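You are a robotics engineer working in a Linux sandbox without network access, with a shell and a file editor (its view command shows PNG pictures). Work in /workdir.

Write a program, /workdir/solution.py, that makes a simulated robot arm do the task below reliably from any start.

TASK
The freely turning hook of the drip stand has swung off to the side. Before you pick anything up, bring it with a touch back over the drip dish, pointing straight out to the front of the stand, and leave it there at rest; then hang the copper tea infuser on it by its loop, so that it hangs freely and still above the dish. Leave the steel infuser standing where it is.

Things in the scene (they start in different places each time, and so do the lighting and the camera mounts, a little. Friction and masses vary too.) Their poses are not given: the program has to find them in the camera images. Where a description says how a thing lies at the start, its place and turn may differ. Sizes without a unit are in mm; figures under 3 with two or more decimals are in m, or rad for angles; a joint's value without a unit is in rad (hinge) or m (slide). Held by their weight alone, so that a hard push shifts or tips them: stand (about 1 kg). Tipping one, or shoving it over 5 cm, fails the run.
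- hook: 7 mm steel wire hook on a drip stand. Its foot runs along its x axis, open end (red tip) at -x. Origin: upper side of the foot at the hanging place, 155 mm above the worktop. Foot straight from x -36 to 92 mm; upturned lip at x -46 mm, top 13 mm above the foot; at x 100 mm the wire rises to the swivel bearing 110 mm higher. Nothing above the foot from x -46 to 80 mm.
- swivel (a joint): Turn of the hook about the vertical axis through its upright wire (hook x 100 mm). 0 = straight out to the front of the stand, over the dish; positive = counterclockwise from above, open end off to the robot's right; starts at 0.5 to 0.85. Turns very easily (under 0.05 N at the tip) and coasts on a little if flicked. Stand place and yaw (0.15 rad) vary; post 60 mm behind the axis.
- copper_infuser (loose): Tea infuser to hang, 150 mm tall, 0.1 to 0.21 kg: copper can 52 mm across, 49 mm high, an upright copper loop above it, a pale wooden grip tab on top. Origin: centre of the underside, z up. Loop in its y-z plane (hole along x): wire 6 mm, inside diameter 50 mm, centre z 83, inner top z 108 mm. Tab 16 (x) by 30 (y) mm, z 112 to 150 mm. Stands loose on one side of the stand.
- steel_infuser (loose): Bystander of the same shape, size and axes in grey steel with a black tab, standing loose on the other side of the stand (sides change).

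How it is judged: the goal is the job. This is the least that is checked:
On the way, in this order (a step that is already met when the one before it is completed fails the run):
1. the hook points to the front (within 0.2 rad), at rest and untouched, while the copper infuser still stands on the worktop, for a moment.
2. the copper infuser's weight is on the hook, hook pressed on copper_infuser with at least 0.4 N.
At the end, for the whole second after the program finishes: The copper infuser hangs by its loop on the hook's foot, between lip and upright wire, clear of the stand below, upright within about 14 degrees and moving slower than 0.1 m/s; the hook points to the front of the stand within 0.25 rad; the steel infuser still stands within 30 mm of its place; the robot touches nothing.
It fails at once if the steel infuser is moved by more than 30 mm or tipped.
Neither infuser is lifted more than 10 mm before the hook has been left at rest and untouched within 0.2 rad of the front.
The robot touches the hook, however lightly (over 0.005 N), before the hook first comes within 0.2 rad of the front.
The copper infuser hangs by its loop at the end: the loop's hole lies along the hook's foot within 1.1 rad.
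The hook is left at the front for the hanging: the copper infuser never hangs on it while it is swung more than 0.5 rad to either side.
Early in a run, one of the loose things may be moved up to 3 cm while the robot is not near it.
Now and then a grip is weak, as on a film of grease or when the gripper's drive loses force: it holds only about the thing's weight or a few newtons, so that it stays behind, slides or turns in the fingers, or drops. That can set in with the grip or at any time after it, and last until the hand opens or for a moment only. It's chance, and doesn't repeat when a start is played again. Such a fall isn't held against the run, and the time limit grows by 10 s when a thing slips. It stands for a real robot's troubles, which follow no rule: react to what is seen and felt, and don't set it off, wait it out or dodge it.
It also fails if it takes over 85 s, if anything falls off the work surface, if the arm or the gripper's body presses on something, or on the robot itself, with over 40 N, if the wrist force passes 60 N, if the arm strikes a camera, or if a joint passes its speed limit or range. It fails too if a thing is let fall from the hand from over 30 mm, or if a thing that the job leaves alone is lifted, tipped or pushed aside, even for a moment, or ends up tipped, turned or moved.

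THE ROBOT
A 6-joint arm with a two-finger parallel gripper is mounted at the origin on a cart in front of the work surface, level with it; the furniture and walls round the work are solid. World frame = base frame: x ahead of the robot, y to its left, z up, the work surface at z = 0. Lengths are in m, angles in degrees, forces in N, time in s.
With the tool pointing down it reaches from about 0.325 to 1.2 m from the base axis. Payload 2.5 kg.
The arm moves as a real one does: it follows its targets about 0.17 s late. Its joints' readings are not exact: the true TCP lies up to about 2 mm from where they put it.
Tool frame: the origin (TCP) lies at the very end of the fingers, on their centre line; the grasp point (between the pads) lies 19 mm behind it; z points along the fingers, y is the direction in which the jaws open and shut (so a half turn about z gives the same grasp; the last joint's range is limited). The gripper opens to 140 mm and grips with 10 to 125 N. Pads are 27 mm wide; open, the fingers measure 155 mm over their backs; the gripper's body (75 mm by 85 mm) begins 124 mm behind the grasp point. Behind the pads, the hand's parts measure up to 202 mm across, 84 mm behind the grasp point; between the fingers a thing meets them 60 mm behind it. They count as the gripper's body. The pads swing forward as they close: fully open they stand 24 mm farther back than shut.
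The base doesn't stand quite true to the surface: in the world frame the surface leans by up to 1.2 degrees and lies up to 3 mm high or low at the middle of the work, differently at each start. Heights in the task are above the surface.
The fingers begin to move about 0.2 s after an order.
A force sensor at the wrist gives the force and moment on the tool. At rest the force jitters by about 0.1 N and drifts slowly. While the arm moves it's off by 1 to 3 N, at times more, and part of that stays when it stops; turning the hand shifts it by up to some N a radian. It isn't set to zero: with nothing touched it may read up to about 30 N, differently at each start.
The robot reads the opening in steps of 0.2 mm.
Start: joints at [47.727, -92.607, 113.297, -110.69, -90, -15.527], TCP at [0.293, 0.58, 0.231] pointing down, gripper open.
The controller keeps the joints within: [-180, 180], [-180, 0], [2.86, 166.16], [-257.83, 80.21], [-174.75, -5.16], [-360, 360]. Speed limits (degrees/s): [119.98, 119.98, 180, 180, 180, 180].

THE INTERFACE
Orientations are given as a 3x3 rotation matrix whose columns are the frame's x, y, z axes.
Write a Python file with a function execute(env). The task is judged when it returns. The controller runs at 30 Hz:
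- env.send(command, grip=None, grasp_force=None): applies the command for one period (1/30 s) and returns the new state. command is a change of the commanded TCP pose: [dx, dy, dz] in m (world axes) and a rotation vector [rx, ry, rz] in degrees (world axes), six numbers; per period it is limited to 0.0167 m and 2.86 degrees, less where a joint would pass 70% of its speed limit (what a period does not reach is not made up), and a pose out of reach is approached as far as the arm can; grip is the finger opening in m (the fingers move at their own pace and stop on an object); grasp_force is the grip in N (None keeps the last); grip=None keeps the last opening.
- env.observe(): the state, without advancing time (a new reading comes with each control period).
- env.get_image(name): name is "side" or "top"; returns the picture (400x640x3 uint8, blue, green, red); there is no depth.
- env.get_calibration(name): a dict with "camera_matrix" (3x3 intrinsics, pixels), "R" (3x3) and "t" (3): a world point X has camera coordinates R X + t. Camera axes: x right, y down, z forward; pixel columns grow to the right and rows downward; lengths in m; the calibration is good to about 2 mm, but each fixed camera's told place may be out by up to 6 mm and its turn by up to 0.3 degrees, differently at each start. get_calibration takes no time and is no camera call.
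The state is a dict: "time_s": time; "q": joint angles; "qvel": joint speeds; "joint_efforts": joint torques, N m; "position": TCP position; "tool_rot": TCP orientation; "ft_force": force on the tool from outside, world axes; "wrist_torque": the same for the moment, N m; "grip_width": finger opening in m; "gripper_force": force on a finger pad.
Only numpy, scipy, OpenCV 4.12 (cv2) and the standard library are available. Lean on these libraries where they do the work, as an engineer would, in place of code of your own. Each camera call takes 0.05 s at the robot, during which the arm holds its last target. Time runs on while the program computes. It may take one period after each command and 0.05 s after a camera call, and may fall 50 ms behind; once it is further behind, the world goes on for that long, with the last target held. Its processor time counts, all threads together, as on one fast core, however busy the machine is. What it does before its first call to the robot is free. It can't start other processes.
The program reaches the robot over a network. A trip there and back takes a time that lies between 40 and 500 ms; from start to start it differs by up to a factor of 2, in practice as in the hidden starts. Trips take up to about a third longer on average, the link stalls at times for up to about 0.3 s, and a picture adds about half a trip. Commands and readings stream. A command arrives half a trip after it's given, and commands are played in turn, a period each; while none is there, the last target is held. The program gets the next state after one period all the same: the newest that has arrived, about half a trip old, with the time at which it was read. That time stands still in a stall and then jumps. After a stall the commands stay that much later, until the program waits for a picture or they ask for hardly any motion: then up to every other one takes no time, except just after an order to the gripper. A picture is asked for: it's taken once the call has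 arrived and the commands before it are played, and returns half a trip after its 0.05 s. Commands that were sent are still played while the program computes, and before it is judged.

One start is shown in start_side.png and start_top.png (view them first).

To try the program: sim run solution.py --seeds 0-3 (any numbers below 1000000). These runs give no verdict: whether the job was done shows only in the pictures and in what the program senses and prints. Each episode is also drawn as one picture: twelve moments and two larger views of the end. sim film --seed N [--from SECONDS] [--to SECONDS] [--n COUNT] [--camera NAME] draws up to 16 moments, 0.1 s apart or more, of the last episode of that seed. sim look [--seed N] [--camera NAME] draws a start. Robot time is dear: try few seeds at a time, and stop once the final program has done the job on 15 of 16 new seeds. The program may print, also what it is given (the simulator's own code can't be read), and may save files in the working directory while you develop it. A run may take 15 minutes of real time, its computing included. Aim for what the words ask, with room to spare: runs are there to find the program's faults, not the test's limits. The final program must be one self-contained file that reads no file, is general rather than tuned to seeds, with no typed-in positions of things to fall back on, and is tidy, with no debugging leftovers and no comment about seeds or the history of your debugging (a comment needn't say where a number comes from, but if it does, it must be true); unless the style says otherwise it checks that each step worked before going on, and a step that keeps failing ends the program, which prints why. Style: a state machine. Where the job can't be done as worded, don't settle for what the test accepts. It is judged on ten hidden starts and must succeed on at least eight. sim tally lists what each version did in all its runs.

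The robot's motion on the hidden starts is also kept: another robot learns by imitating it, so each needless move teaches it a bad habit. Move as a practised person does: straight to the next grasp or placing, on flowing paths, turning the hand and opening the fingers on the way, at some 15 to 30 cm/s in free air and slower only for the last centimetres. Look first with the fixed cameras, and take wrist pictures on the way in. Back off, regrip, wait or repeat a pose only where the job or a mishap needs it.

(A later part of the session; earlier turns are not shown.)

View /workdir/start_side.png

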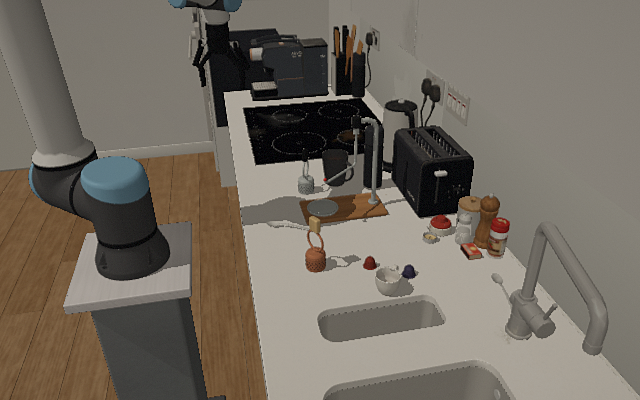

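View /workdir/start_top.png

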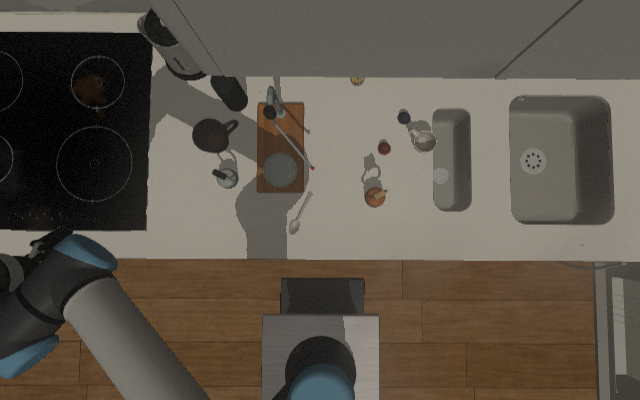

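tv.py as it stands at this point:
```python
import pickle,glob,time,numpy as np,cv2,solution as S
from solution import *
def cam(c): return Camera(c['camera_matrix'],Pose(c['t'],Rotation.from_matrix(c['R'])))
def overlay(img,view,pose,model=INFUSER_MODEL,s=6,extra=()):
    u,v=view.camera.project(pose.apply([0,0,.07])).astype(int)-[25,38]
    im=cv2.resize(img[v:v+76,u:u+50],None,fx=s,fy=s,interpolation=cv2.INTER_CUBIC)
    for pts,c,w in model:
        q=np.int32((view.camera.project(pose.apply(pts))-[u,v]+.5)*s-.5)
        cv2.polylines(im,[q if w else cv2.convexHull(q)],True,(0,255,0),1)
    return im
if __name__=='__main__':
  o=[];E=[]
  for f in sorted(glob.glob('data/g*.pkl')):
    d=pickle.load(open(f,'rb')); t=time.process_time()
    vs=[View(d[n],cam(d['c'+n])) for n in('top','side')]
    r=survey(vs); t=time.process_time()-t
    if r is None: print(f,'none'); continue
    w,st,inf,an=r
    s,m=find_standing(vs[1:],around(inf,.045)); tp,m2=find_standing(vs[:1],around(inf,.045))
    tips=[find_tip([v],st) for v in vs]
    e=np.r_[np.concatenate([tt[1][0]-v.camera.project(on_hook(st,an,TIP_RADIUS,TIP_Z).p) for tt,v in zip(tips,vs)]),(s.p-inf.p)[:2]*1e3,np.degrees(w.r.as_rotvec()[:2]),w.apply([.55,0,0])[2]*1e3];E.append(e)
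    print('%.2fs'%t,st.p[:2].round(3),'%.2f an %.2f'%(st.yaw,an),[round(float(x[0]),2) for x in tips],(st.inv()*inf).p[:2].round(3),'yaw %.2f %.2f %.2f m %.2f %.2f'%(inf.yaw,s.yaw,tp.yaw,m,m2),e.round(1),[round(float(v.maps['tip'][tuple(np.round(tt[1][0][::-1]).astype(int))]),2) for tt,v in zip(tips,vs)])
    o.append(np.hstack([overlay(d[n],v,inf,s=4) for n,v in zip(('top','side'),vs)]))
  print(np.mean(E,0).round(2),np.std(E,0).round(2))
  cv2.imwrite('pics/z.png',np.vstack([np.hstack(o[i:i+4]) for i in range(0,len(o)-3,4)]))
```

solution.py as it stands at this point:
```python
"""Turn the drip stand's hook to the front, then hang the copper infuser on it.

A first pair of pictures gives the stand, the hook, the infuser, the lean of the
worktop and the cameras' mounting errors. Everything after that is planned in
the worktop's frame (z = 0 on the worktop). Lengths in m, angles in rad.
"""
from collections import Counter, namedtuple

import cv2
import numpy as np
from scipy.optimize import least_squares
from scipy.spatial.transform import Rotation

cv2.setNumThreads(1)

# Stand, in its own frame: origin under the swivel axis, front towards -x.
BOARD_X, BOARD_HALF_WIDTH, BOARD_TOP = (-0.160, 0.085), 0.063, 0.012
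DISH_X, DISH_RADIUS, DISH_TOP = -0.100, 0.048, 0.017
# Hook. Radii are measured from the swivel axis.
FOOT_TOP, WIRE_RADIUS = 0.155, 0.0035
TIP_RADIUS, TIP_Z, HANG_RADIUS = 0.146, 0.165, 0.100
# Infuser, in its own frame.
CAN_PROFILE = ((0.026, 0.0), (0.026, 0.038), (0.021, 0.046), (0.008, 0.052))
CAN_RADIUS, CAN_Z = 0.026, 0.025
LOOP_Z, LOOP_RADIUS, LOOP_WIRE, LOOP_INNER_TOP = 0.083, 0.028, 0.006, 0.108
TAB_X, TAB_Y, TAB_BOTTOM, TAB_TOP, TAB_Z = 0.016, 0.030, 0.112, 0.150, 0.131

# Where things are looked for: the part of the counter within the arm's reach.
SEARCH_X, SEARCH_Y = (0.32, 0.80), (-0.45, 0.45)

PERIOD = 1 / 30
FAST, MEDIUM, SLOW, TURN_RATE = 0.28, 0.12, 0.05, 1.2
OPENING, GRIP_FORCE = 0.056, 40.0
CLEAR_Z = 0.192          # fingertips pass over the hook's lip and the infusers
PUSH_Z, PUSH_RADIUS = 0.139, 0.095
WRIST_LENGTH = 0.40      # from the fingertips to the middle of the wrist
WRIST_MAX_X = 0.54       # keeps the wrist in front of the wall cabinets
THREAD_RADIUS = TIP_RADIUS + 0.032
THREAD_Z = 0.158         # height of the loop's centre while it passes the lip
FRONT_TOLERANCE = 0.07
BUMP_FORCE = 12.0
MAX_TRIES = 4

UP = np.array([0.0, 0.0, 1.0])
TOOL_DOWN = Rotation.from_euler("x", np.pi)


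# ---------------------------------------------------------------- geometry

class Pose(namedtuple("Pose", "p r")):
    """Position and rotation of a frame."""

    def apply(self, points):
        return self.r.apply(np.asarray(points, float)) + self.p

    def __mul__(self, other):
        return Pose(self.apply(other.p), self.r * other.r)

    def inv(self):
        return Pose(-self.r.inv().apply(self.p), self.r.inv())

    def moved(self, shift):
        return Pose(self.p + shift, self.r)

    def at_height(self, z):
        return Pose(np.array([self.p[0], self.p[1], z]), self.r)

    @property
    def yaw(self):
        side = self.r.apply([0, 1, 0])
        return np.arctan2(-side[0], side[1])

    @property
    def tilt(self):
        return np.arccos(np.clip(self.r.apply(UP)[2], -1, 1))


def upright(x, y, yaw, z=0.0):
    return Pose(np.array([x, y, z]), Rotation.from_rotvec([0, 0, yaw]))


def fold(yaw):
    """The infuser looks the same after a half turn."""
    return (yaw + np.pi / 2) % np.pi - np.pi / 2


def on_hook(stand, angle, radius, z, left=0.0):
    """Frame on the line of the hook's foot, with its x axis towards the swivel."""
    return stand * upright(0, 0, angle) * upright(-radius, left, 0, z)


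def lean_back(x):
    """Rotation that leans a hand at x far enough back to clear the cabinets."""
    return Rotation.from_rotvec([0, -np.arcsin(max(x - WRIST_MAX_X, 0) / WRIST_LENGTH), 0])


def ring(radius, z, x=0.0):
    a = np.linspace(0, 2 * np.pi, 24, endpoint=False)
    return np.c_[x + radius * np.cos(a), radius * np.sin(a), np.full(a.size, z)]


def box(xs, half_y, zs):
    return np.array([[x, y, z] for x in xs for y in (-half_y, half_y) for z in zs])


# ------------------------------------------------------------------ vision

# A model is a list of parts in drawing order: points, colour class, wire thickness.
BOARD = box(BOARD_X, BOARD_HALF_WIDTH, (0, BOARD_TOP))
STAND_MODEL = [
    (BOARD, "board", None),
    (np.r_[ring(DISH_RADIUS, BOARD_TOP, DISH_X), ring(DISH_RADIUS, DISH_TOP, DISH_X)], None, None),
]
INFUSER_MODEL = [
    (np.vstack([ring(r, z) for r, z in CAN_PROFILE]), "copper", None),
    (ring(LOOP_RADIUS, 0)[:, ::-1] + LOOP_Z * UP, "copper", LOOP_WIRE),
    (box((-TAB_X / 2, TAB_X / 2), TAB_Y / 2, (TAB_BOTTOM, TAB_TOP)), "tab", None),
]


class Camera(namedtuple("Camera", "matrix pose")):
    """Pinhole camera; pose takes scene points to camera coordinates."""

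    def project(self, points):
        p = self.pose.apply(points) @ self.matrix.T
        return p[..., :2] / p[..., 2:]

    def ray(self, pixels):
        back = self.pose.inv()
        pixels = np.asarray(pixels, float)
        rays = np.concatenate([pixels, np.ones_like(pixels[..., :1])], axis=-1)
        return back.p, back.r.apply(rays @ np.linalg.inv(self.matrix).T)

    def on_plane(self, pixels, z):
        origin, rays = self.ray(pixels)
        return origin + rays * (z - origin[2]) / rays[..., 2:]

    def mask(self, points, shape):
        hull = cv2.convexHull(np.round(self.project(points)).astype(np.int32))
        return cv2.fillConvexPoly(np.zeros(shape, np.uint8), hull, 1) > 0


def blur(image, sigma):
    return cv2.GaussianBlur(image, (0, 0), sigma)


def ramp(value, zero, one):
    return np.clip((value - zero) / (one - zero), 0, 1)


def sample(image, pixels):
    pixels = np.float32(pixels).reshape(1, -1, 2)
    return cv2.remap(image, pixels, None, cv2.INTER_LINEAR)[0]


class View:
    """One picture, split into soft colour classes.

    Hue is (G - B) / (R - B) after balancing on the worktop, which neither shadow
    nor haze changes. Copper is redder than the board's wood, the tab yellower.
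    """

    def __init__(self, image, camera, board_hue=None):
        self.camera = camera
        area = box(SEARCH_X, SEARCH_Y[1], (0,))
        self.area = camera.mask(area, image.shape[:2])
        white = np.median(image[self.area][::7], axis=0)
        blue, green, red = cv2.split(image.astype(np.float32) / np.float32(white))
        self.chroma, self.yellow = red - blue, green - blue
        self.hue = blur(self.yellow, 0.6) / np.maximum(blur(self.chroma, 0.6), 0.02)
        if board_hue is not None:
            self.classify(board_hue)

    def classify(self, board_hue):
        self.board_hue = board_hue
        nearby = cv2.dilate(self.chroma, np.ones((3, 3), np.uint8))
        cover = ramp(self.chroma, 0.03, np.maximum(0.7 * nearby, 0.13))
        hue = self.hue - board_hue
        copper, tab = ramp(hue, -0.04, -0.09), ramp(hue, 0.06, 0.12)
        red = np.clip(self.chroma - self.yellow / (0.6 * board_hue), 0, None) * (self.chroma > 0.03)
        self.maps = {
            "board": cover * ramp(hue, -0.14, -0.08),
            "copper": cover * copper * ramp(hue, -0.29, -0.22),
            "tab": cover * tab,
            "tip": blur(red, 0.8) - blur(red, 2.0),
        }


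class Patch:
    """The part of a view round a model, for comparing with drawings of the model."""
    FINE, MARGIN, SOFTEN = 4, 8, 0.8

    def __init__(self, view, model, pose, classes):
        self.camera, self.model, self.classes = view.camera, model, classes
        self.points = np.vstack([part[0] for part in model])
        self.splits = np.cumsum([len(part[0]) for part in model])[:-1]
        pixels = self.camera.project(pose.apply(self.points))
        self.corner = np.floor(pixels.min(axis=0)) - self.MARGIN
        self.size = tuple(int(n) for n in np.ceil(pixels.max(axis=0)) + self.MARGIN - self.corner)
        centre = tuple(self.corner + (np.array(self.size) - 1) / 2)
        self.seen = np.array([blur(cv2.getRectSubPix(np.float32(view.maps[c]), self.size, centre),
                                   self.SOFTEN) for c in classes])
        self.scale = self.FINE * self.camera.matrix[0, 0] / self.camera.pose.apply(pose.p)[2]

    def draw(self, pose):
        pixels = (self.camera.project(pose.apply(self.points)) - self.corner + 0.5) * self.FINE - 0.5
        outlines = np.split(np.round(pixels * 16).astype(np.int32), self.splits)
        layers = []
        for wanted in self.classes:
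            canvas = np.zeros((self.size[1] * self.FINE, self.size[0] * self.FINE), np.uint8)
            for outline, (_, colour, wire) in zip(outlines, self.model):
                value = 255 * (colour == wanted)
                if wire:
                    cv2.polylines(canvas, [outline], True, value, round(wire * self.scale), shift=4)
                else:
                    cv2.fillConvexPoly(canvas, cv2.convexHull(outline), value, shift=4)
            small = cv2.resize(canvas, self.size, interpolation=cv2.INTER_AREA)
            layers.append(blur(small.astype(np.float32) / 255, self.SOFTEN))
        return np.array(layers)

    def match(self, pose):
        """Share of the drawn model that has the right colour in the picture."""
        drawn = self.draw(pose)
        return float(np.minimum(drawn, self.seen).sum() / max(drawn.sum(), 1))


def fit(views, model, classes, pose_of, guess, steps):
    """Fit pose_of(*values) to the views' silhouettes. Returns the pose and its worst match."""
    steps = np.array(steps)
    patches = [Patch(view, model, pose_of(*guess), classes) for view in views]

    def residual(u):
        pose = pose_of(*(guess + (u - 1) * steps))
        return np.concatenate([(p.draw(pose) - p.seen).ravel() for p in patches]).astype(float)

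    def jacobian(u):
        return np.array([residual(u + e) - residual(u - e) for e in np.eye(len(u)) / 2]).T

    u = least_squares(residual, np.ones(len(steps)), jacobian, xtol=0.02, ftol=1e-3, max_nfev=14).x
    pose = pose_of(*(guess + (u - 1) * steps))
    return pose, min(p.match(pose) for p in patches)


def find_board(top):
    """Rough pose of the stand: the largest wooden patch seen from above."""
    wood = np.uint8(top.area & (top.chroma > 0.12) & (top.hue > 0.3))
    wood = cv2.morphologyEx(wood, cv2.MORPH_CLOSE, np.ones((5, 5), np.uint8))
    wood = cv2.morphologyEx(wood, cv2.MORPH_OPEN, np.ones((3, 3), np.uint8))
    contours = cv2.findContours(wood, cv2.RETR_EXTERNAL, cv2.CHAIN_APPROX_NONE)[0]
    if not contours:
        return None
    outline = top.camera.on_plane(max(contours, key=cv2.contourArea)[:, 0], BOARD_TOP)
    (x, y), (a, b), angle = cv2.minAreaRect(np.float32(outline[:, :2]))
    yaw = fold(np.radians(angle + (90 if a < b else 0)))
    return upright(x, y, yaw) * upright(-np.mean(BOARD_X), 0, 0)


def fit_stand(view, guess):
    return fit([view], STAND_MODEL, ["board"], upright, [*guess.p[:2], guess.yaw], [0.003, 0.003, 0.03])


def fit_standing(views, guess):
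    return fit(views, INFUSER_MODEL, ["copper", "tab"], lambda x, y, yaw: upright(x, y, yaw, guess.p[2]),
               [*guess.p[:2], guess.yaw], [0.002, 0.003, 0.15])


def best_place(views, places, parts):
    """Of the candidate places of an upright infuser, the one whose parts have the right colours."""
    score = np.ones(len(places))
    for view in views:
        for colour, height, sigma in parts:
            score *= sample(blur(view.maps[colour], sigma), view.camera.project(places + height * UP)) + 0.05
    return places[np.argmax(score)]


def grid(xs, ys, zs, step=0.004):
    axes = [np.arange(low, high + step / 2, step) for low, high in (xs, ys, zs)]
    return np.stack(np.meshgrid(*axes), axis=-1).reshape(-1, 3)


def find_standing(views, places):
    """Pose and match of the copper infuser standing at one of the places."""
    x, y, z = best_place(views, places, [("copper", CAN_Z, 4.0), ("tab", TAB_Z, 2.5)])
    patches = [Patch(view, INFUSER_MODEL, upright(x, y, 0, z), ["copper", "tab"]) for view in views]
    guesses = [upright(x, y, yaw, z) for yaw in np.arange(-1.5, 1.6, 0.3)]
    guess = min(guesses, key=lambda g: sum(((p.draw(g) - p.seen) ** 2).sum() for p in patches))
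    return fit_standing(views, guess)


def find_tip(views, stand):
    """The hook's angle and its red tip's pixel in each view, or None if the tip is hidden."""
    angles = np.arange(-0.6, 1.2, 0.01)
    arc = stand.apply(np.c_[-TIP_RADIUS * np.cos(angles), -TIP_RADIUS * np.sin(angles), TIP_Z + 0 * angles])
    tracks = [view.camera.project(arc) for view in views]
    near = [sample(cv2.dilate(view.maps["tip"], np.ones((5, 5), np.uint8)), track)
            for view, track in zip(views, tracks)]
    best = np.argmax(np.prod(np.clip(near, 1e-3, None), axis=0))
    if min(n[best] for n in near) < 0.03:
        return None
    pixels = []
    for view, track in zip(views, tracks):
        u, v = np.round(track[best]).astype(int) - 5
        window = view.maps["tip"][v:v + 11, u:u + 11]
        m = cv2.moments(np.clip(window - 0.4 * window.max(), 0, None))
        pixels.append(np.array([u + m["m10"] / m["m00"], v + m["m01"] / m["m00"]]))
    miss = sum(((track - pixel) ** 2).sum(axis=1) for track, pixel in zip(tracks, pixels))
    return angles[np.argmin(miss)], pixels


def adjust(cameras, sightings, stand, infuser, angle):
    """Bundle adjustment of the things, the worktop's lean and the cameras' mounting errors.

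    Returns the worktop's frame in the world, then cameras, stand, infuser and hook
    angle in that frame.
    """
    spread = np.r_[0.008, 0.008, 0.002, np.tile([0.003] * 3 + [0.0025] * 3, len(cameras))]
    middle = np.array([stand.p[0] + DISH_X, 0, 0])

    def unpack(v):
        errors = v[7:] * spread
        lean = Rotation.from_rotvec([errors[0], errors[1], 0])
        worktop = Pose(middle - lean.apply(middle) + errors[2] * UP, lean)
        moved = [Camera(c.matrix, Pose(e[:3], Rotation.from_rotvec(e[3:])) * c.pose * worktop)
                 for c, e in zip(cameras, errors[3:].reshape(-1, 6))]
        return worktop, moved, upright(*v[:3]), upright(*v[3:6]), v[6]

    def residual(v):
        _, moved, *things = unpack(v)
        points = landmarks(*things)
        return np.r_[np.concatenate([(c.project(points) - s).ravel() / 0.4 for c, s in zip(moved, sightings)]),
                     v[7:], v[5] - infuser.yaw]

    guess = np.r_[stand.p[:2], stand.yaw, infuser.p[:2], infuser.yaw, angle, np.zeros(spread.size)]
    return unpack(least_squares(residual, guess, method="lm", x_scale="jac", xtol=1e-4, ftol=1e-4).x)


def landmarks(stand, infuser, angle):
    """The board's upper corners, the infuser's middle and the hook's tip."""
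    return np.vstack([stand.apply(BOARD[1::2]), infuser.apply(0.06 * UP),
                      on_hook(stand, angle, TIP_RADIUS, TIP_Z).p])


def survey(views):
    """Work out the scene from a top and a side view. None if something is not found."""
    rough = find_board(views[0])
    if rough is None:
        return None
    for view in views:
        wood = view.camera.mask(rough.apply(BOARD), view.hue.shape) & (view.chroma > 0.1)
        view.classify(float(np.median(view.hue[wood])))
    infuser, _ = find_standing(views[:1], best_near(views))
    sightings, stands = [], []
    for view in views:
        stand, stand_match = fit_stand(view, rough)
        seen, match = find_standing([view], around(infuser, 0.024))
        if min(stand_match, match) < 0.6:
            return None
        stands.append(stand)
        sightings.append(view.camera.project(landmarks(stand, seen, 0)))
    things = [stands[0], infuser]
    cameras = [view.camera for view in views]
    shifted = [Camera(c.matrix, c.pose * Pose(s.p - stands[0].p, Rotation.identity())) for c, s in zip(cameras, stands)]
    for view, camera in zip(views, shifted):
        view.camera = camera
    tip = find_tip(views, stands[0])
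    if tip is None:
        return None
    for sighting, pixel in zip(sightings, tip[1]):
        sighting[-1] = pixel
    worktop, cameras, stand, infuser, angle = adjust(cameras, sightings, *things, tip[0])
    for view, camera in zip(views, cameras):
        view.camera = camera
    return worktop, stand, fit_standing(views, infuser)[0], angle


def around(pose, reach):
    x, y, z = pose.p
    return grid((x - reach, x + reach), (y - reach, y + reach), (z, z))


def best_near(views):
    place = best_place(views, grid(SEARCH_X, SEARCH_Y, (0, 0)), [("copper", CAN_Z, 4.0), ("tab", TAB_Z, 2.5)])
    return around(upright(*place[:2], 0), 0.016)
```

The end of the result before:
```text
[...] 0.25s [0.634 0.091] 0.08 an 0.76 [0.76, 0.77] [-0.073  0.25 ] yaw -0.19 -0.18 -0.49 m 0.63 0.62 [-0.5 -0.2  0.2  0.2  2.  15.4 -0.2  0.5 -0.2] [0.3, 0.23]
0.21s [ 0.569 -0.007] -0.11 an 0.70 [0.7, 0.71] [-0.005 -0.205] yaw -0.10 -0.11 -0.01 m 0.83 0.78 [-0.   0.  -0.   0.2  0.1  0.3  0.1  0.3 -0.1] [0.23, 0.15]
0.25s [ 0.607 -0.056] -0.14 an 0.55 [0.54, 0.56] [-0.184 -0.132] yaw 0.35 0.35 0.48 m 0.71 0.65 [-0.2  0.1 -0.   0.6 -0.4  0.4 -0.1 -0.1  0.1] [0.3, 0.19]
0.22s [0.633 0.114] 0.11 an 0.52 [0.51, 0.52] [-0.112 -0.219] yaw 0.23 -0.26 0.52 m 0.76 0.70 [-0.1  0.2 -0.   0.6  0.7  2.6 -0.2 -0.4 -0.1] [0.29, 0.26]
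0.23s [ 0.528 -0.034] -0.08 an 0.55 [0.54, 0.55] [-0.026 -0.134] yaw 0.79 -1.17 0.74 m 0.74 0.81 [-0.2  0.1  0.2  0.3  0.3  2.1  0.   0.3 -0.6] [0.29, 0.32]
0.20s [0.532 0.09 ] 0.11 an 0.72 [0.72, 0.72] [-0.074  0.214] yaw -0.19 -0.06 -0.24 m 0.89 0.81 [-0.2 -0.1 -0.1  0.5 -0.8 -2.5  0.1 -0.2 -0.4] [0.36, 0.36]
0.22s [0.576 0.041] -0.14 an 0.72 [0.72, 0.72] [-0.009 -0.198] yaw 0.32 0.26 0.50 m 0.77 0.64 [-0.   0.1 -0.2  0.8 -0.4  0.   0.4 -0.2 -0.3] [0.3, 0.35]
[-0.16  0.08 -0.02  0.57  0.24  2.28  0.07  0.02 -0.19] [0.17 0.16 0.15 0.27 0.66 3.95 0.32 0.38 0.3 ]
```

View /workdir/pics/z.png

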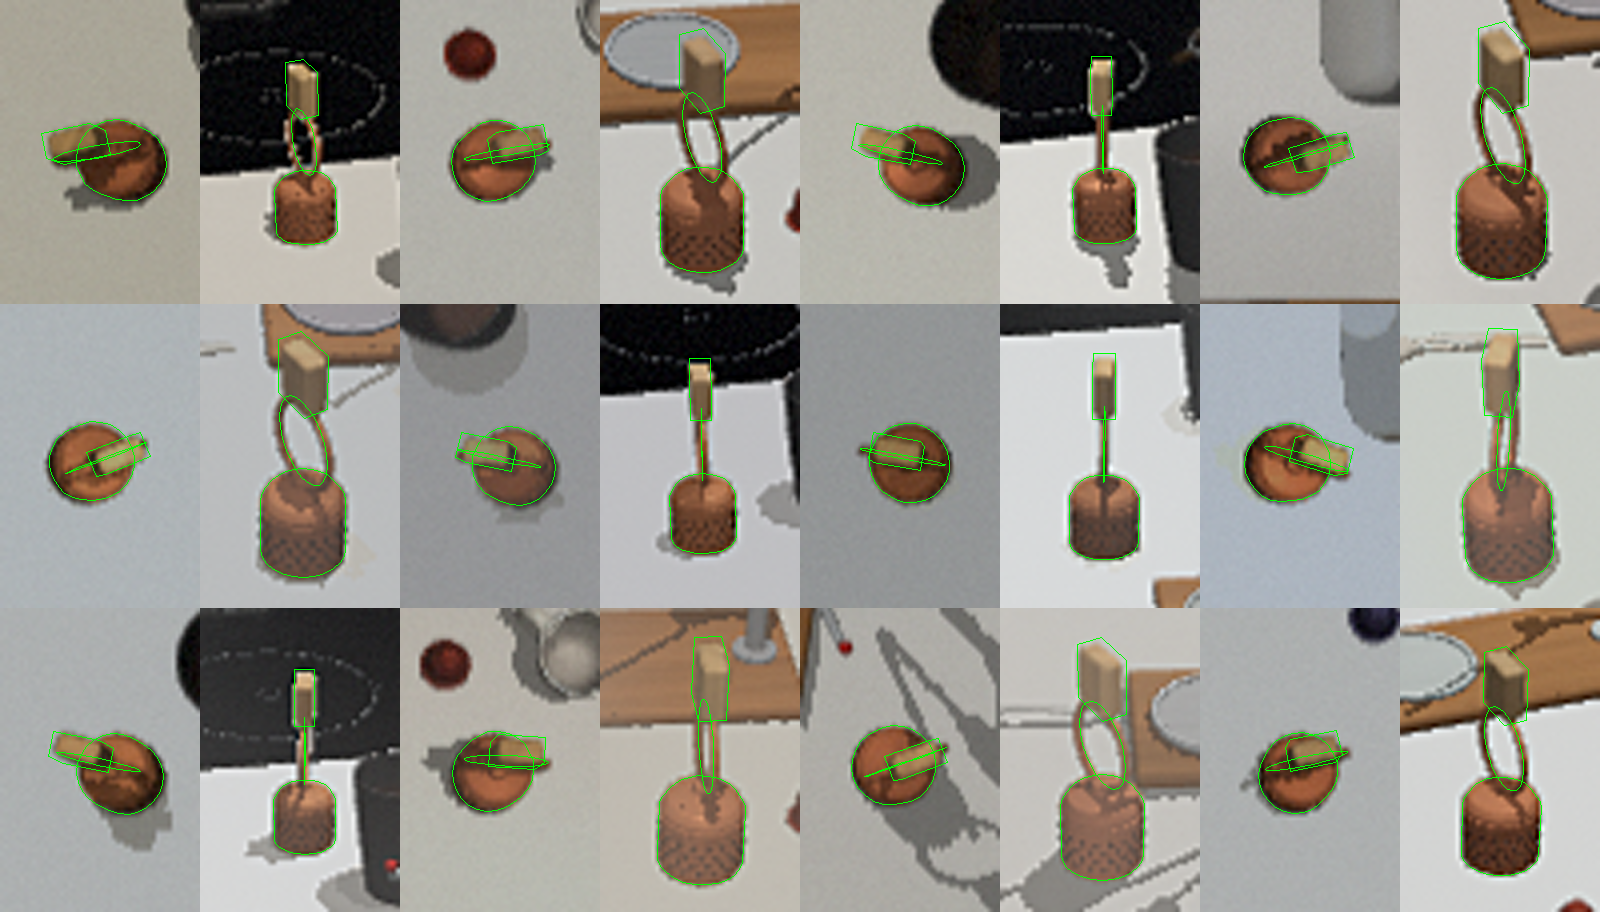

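```bash
cd /workdir; cat > tm.py <<'E'
from tv import *
o=[]
for i,f in enumerate(sorted(glob.glob('data/g*.pkl'))):
    d=pickle.load(open(f,'rb'))
    vs=[View(d[n],cam(d['c'+n])) for n in('top','side')]
    r=survey(vs); p=best_near(vs).mean(0); r=[]
    for v in vs:
        u,w=v.camera.project(p+[0,0,.07]).astype(int)-[20,36]
        m=np.dstack([v.maps[k] for k in('board','tab','copper')])[w:w+72,u:u+40]
        r.append(cv2.resize(np.uint8(m*255),None,fx=5,fy=5,interpolation=0))
    print(i,[round(v.board_hue,2) for v in vs])
    o.append(np.hstack(r))
cv2.imwrite('pics/z.png',np.vstack([np.hstack(o[i:i+4]) for i in range(0,len(o)-3,4)]))
E
python3 tm.py
```

View /workdir/pics/z.png

```text
0 [0.41, 0.43]
1 [0.44, 0.45]
2 [0.47, 0.5]
3 [0.46, 0.48]
4 [0.44, 0.47]
5 [0.44, 0.44]
6 [0.45, 0.49]
7 [0.45, 0.43]
8 [0.43, 0.4]
9 [0.46, 0.45]
10 [0.41, 0.41]
11 [0.47, 0.45]
12 [0.44, 0.47]
13 [0.42, 0.47]
14 [0.46, 0.46]
15 [0.41, 0.46]
```

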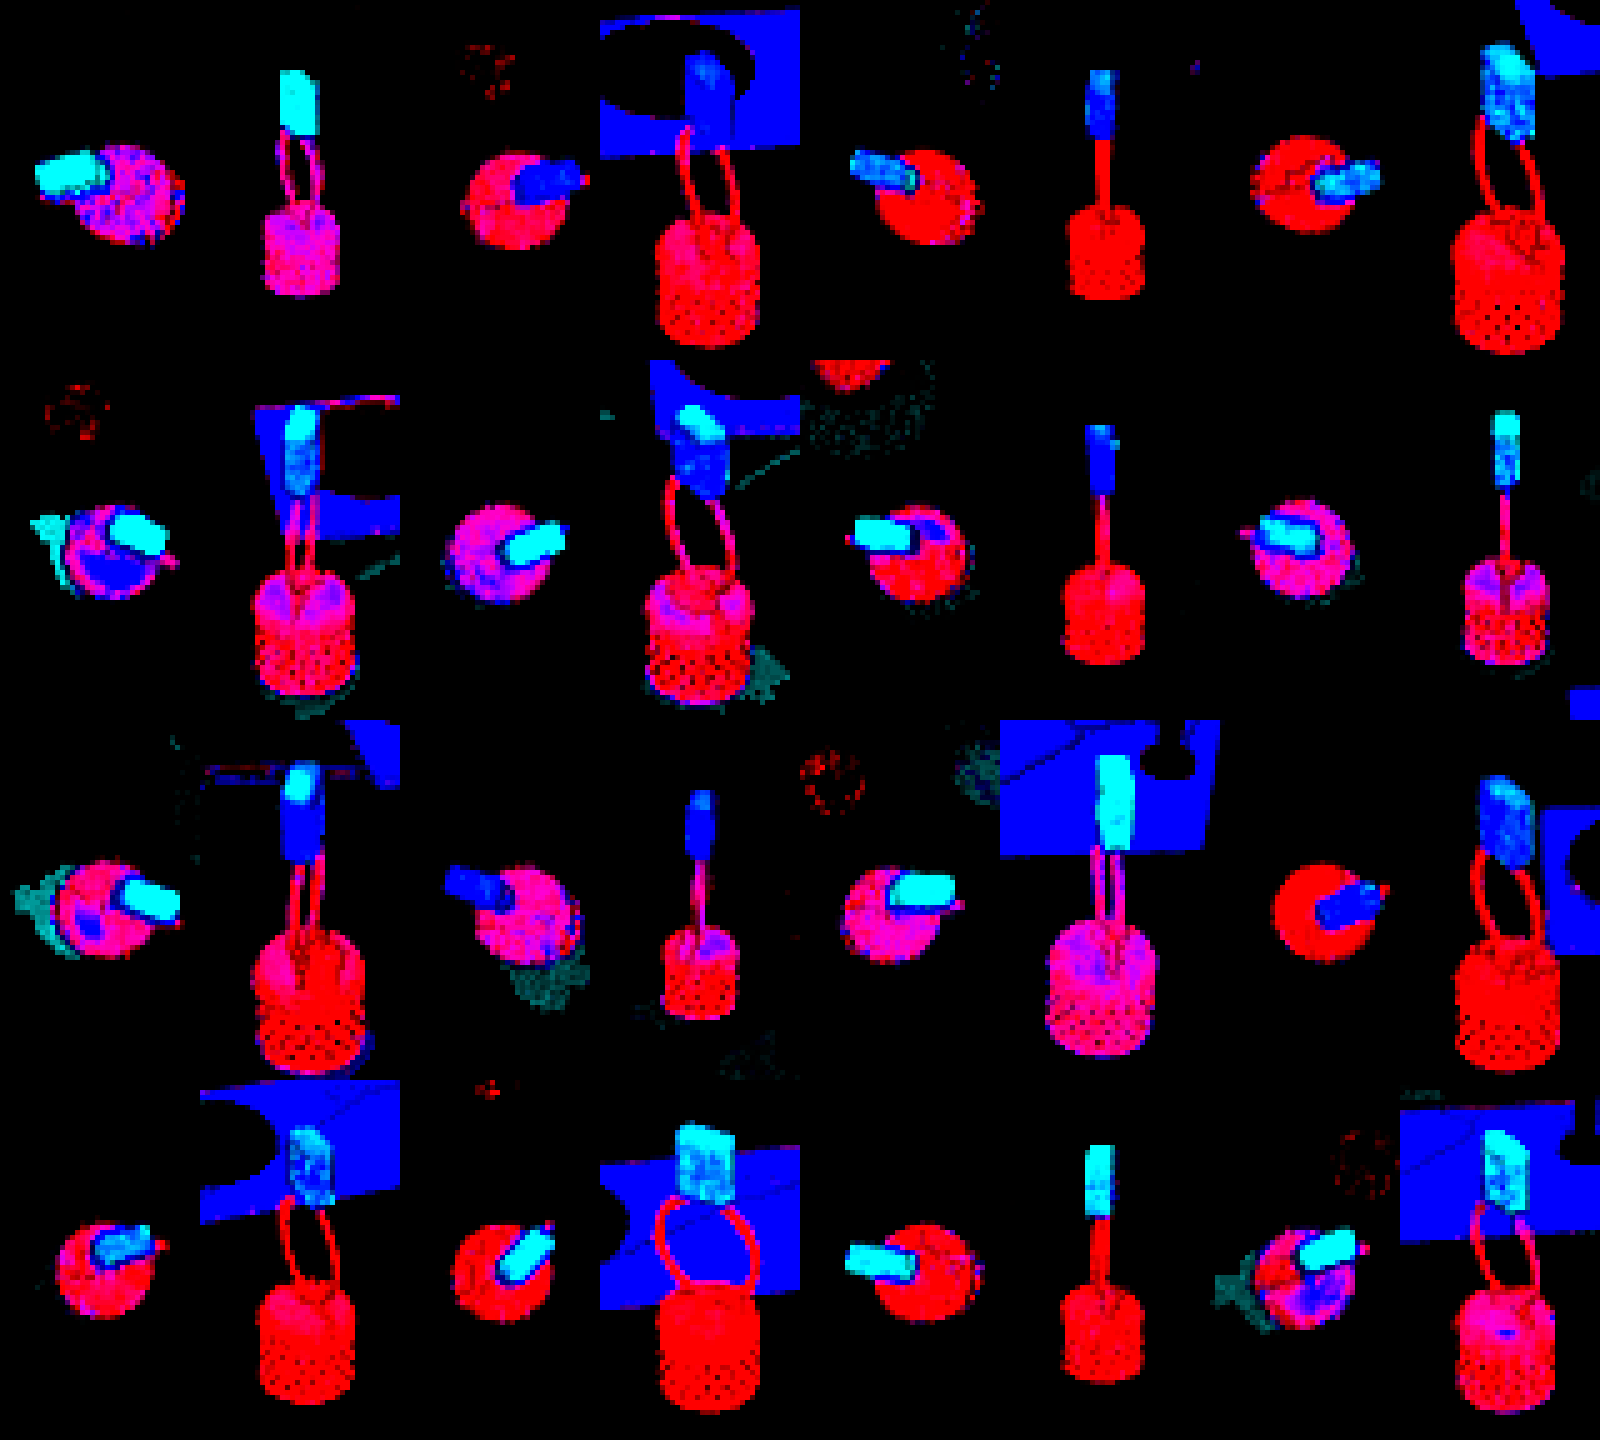

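```bash
cd /workdir; python3 - <<'E'
s=open('solution.py').read()
a=s.index('# A model is a list of parts'); b=s.index('class Camera(')
s=s[:a]+'''# A model lists its parts in drawing order: points, material, wire thickness (None: solid).
WOOD, COPPER, TAB, GREY = (255, 0, 0), (0, 255, 0), (0, 0, 255), (0, 0, 0)
BOARD = box(BOARD_X, BOARD_HALF_WIDTH, (0, BOARD_TOP))
STAND_MODEL = [
    (BOARD, WOOD, None),
    (np.r_[ring(DISH_RADIUS, BOARD_TOP, DISH_X), ring(DISH_RADIUS, DISH_TOP, DISH_X)], GREY, None),
]
INFUSER_MODEL = [
    (np.vstack([ring(r, z) for r, z in CAN_PROFILE]), COPPER, None),
    (ring(LOOP_RADIUS, 0)[:, ::-1] + LOOP_Z * UP, COPPER, LOOP_WIRE),
    (np.vstack([box((-TAB_X / 2 + x, TAB_X / 2 - x), TAB_Y / 2 - y, (TAB_BOTTOM + z, TAB_TOP - z))
                for x, y, z in TAB_ROUNDING * (1 - np.eye(3))]), TAB, None),
]
INFUSER_POINTS = np.vstack([part[0] for part in INFUSER_MODEL])


'''+s[b:]
s=s.replace("0.112, 0.150, 0.131\n","0.112, 0.150, 0.131\nTAB_ROUNDING = 0.003\n")
a=s.index('class View:'); b=s.index('def find_board(')
s=s[:a]+'''class View:
    """One picture, as maps of colour.

    Hue is (G - B) / (R - B) after balancing on the worktop, which neither shadow
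    nor haze changes: about 0 for the red tip, 0.3 for copper, 0.45 for the board.
    """

    def __init__(self, image, camera, stand=None):
        self.camera = camera
        self.area = camera.mask(box(SEARCH_X, SEARCH_Y[1], (0,)), image.shape[:2])
        white = np.median(image[self.area][::7], axis=0)
        blue, green, red = cv2.split(image.astype(np.float32) / np.float32(white))
        self.chroma, self.yellow = red - blue, green - blue
        self.hue = blur(self.yellow, 0.6) / np.maximum(blur(self.chroma, 0.6), 0.02)
        if stand is not None:
            self.classify(stand)

    def classify(self, stand):
        """Make the maps, with the stand's board as the colour reference."""
        self.stand = stand
        board = self.camera.mask(stand.apply(BOARD), self.hue.shape)
        wood = board & (self.chroma >= 0.5 * np.percentile(self.chroma[board], 90))
        board_hue, board_chroma = float(np.median(self.hue[wood])), float(np.median(self.chroma[wood]))
        nearby = cv2.dilate(self.chroma, np.ones((3, 3), np.uint8))
        self.warm = ramp(self.chroma, 0.1 * board_chroma, np.maximum(0.8 * nearby, 0.35 * board_chroma))
        self.tint = self.warm * np.clip((self.hue - board_hue) / 0.15, -1.5, 1.5)
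        on_board = cv2.dilate(np.uint8(board), np.ones((9, 9), np.uint8)) > 0
        not_wood = ramp(board_hue - self.hue + 0.08 * np.float32(~on_board), 0.03, 0.07)
        self.copper = self.warm * not_wood * ramp(self.hue, 0.14, 0.2)
        red = np.clip(self.chroma - self.yellow / (0.6 * board_hue), 0, None) * (self.chroma > 0.03)
        self.tip = blur(red, 0.8) - blur(red, 2.0)


class Patch:
    """The part of a view round a model, for comparing with drawings of the model."""
    FINE, MARGIN, SOFTEN = 4, 7, 0.7

    def __init__(self, view, model, pose, ignore=None):
        self.camera, self.model = view.camera, model
        pixels = self.camera.project(pose.apply(np.vstack([part[0] for part in model])))
        self.corner = np.floor(pixels.min(axis=0)) - self.MARGIN
        self.size = tuple(int(n) for n in np.ceil(pixels.max(axis=0)) + self.MARGIN - self.corner)
        self.scale = self.FINE * self.camera.matrix[0, 0] / self.camera.pose.apply(pose.p)[2]
        self.weight = 1.0 if ignore is None else self.cut(~ignore)
        self.seen = np.c_[self.cut(view.warm), self.cut(view.tint)] * self.weight
        self.expected = self.cut(view.warm if model is STAND_MODEL else view.copper)
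        self.backdrop = np.zeros((self.size[1] * self.FINE, self.size[0] * self.FINE, 3), np.uint8)
        if model is not STAND_MODEL:
            self.paint(self.backdrop, STAND_MODEL, view.stand)

    def cut(self, image):
        centre = tuple(self.corner + (np.array(self.size) - 1) / 2)
        return blur(cv2.getRectSubPix(np.float32(image), self.size, centre), self.SOFTEN).reshape(-1, 1)

    def paint(self, canvas, model, pose):
        camera = Camera(self.camera.matrix, self.camera.pose * pose)
        for points, material, wire in model:
            pixels = (camera.project(points) - self.corner + 0.5) * self.FINE - 0.5
            outline = np.round(pixels * 16).astype(np.int32)
            if wire:
                cv2.polylines(canvas, [outline], True, material, int(wire * self.scale), shift=4)
            else:
                cv2.fillConvexPoly(canvas, cv2.convexHull(outline), material, shift=4)
        return canvas

    def draw(self, pose):
        """Each material's share of each pixel."""
        canvas = self.paint(self.backdrop.copy(), self.model, pose)
        small = cv2.resize(canvas, self.size, interpolation=cv2.INTER_AREA)
        return blur(small.astype(np.float32) / 255, self.SOFTEN).reshape(-1, 3) * self.weight

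    def residual(self, pose):
        """What is left when each material is given the colour that fits best."""
        drawn = self.draw(pose)
        colours = np.linalg.solve(drawn.T @ drawn + 0.1 * np.eye(3), drawn.T @ self.seen)
        return (drawn @ colours - self.seen).ravel()

    def match(self, pose):
        """Share of the model's main material that has the right colour in the picture."""
        drawn = self.draw(pose)[:, np.argmax(self.model[0][1])]
        return float(np.minimum(drawn, self.expected[:, 0]).sum() / max(drawn.sum(), 1))


def misfit(patches, pose):
    return sum((patch.residual(pose) ** 2).sum() for patch in patches)


def fit(patches, pose_of, guess, steps):
    """The pose_of(*values) that fits the patches best. Steps are about a pixel's worth."""
    def pose(u):
        return pose_of(*(guess + (u - 1) * steps))

    def residual(u):
        return np.concatenate([patch.residual(pose(u)) for patch in patches])

    def jacobian(u):
        return np.array([residual(u + e) - residual(u - e) for e in np.eye(len(u)) / 2]).T

    return pose(least_squares(residual, np.ones(len(steps)), jacobian, xtol=0.03, ftol=3e-3, max_nfev=10).x)


'''+s[b:]
a=s.index('def fit_stand('); b=s.index('def adjust(')
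s=s[:a]+'''def fit_upright(patches, guess, yaw_step):
    return fit(patches, lambda x, y, yaw: upright(x, y, yaw, guess.p[2]),
               [*guess.p[:2], guess.yaw], [0.002, 0.003, yaw_step])


def grid(xs, ys, z=0.0):
    x, y = np.meshgrid(np.arange(*xs, 0.004), np.arange(*ys, 0.004))
    return np.c_[x.ravel(), y.ravel(), np.full(x.size, z)]


def around(pose, reach):
    x, y, z = pose.p
    return grid((x - reach, x + reach), (y - reach, y + reach), z)


def likeliest(views, places):
    """The place with most copper where an upright infuser's can would be, and wood at its tab."""
    score = np.ones(len(places))
    for view in views:
        score *= sample(blur(view.copper, 5.0), view.camera.project(places + CAN_Z * UP)) + 0.02
        score *= sample(blur(view.warm, 2.0), view.camera.project(places + TAB_Z * UP)) + 1.0
    x, y, z = places[np.argmax(score)]
    return upright(x, y, 0, z)


def find_standing(views, places):
    """The copper infuser standing upright at one of the places, or None."""
    pose = likeliest(views, places)
    patches = [Patch(view, INFUSER_MODEL, pose) for view in views]
    pose = fit_upright(patches, pose, 0.15)
    turned = [upright(*pose.p[:2], yaw, pose.p[2]) for yaw in np.arange(-1.5, 1.6, 0.15)]
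    pose = fit_upright(patches, min(turned, key=lambda guess: misfit(patches, guess)), 0.15)
    return pose if min(patch.match(pose) for patch in patches) > MIN_MATCH else None


def find_tip(views, stand):
    """The hook's angle and its red tip's pixel in each view, or None if the tip is hidden."""
    angles = np.arange(-0.7, 1.2, 0.005)
    arc = stand.apply(np.c_[-TIP_RADIUS * np.cos(angles), -TIP_RADIUS * np.sin(angles), TIP_Z + 0 * angles])
    tracks = [view.camera.project(arc) for view in views]
    near = [sample(cv2.dilate(view.tip, np.ones((5, 5), np.uint8)), track) for view, track in zip(views, tracks)]
    best = np.argmax(np.prod(np.clip(near, 1e-3, None), axis=0))
    if min(n[best] for n in near) < 0.06:
        return None
    pixels = []
    for view, track in zip(views, tracks):
        u, v = np.round(track[best]).astype(int) - 5
        window = view.tip[v:v + 11, u:u + 11]
        m = cv2.moments(np.clip(window - 0.4 * window.max(), 0, None))
        pixels.append(np.array([u + m["m10"] / m["m00"], v + m["m01"] / m["m00"]]))
    miss = sum(((track - pixel) ** 2).sum(axis=1) for track, pixel in zip(tracks, pixels))
    return angles[np.argmin(miss)], pixels


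'''+s[b:]
a=s.index('def survey(')
s=s[:a]+'''def survey(views):
    """Worktop, stand, infuser and hook angle from a top and a side view, or None.

    Leaves the views with corrected cameras in the worktop's frame.
    """
    rough = find_board(views[0])
    if rough is None:
        return None
    for view in views:
        view.classify(rough)
    place = likeliest(views, grid(SEARCH_X, SEARCH_Y))
    cameras, sightings, found = [view.camera for view in views], [], []
    for view in views:
        hidden = view.camera.mask(place.apply(1.2 * INFUSER_POINTS), view.hue.shape)
        patch = Patch(view, STAND_MODEL, rough, ignore=hidden)
        view.stand = fit_upright([patch], rough, 0.03)
        infuser = find_standing([view], around(place, 0.024))
        if infuser is None or patch.match(view.stand) < MIN_MATCH:
            return None
        found.append((view.stand, infuser))
        sightings.append(view.camera.project(landmarks(view.stand, infuser, 0)))
        # Until the adjustment, each camera is shifted to agree with the first about the stand.
        shift = upright(*(view.stand.p - found[0][0].p)[:2], 0)
        view.camera = Camera(view.camera.matrix, view.camera.pose * shift)
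    tip = find_tip(views, found[0][0])
    if tip is None:
        return None
    for sighting, pixel in zip(sightings, tip[1]):
        sighting[-1] = pixel
    worktop, cameras, stand, infuser, angle = adjust(cameras, sightings, *found[0], tip[0])
    for view, camera in zip(views, cameras):
        view.camera, view.stand = camera, stand
    infuser = find_standing(views, around(infuser, 0.004))
    return infuser and (worktop, stand, infuser, angle)
'''
s=s.replace("MAX_TRIES = 4\n","MAX_TRIES = 4\nMIN_MATCH = 0.55\n")
s=s.replace("0.146, 0.165, 0.100","0.146, 0.164, 0.100")
open('solution.py','w').write(s)
t=open('tv.py').read()
t=t.replace("s,m=find_standing(vs[1:],around(inf,.045)); tp,m2=find_standing(vs[:1],around(inf,.045))","s=find_standing(vs[1:],around(inf,.045)); tp=find_standing(vs[:1],around(inf,.045)); m2,m=[Patch(v,INFUSER_MODEL,inf).match(inf) for v in vs]").replace("v.maps['tip']","v.tip")
open('tv.py','w').write(t)
E
OMP_NUM_THREADS=1 python3 tv.py
```

View /workdir/pics/z.png

```text
0.46s [0.614 0.006] 0.13 an 0.62 [0.62, 0.63] [-0.031  0.363] yaw 0.23 0.24 0.20 m 0.88 0.86 [-0.4 -0.2  0.1  0.2 -0.5 -0.1 -0.1  0.5 -0.6] [0.32, 0.34]
0.48s [0.654 0.001] -0.15 an 0.80 [0.8, 0.81] [-0.103 -0.208] yaw 0.19 0.19 0.20 m 0.87 0.91 [-0.1  0.2  0.   0.5  0.1  0.4  0.3 -0.  -0.1] [0.3, 0.3]
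0.37s [0.691 0.016] -0.12 an 0.71 [0.72, 0.72] [-0.165  0.277] yaw -0.27 -0.27 -0.31 m 0.87 0.83 [ 0.1  0.1 -0.2  0.4 -0.1  1.9  0.6 -0.2 -0.3] [0.28, 0.29]
0.40s [ 0.61  -0.035] 0.03 an 0.53 [0.53, 0.54] [-0.216 -0.243] yaw 0.32 0.32 0.30 m 0.85 0.83 [ 0.   0.4 -0.1  0.8 -0.   1.   0.2 -0.6 -0.2] [0.27, 0.29]
0.60s [0.663 0.015] -0.07 an 0.54 [0.54, 0.55] [-0.164 -0.175] yaw -0.41 -0.41 -0.45 m 0.85 0.85 [-0.1  0.1 -0.1  0.4 -0.4 -0.6  0.3 -0.1 -0.3] [0.36, 0.35]
0.41s [0.624 0.025] -0.13 an 0.73 [0.72, 0.73] [-0.15 -0.26] yaw 0.36 0.37 0.34 m 0.84 0.88 [-0.4 -0.1  0.3  0.1  0.4  0.4 -0.3  0.5 -0.2] [0.37, 0.28]
0.37s [ 0.63  -0.061] -0.04 an 0.86 [0.86, 0.86] [-0.147  0.273] yaw -0.14 -0.15 -0.11 m 0.92 0.86 [-0.   0.  -0.   0.2 -0.1 -0.6  0.   0.4  0.4] [0.27, 0.36]
0.45s [ 0.655 -0.036] -0.08 an 0.61 [0.61, 0.61] [-0.19   0.136] yaw -0.18 -0.15 -0.20 m 0.84 0.90 [ 0.2  0.3 -0.2  0.5  0.1 -0.2  0.6 -0.5 -0.2] [0.37, 0.24]
0.54s [ 0.646 -0.01 ] 0.08 an 0.81 [0.81, 0.81] [-0.247 -0.239] yaw -0.39 -0.38 -0.40 m 0.85 0.86 [-0.  -0.  -0.1  0.3  0.3  1.2 -0.2  0.4  0.3] [0.34, 0.29]
0.43s [0.633 0.091] 0.07 an 0.76 [0.76, 0.77] [-0.073  0.249] yaw -0.22 -0.19 -0.32 m 0.84 0.85 [-0.4 -0.1  0.2  0.1 -1.3 -0.4 -0.3  0.5  0.1] [0.3, 0.23]
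0.38s [ 0.569 -0.007] -0.11 an 0.70 [0.7, 0.7] [-0.005 -0.205] yaw -0.08 -0.07 -0.07 m 0.89 0.87 [ 0.   0.   0.   0.   0.  -0.2  0.   0.4 -0. ] [0.23, 0.15]
0.37s [ 0.607 -0.057] -0.14 an 0.54 [0.55, 0.55] [-0.185 -0.132] yaw 0.40 0.40 0.41 m 0.86 0.88 [-0.1  0.  -0.   0.2 -0.1  0.4 -0.  -0.2  0.1] [0.3, 0.19]
0.35s [0.633 0.114] 0.11 an 0.51 [0.52, 0.52] [-0.112 -0.219] yaw 0.26 0.25 0.28 m 0.85 0.84 [-0.   0.2  0.   0.4  0.2  1.5 -0.1 -0.4 -0. ] [0.29, 0.26]
0.47s [ 0.528 -0.035] -0.08 an 0.54 [0.54, 0.55] [-0.026 -0.134] yaw 0.79 0.80 0.79 m 0.90 0.88 [-0.1  0.1  0.2  0.  -0.1  0.1  0.   0.4 -0.7] [0.29, 0.32]
0.34s [0.532 0.09 ] 0.11 an 0.72 [0.72, 0.72] [-0.074  0.213] yaw -0.20 -0.21 -0.21 m 0.88 0.86 [-0.1 -0.1 -0.1  0.4 -0.5 -2.4 -0.  -0.2 -0.2] [0.36, 0.36]
0.45s [0.576 0.041] -0.14 an 0.72 [0.72, 0.72] [-0.009 -0.198] yaw 0.31 0.30 0.35 m 0.84 0.81 [ 0.   0.1 -0.2  0.6 -0.4  0.   0.4 -0.2 -0.2] [0.3, 0.35]
[-0.08  0.07 -0.02  0.32 -0.16  0.16  0.08  0.03 -0.14] [0.16 0.16 0.14 0.21 0.4  0.98 0.26 0.38 0.28]
```

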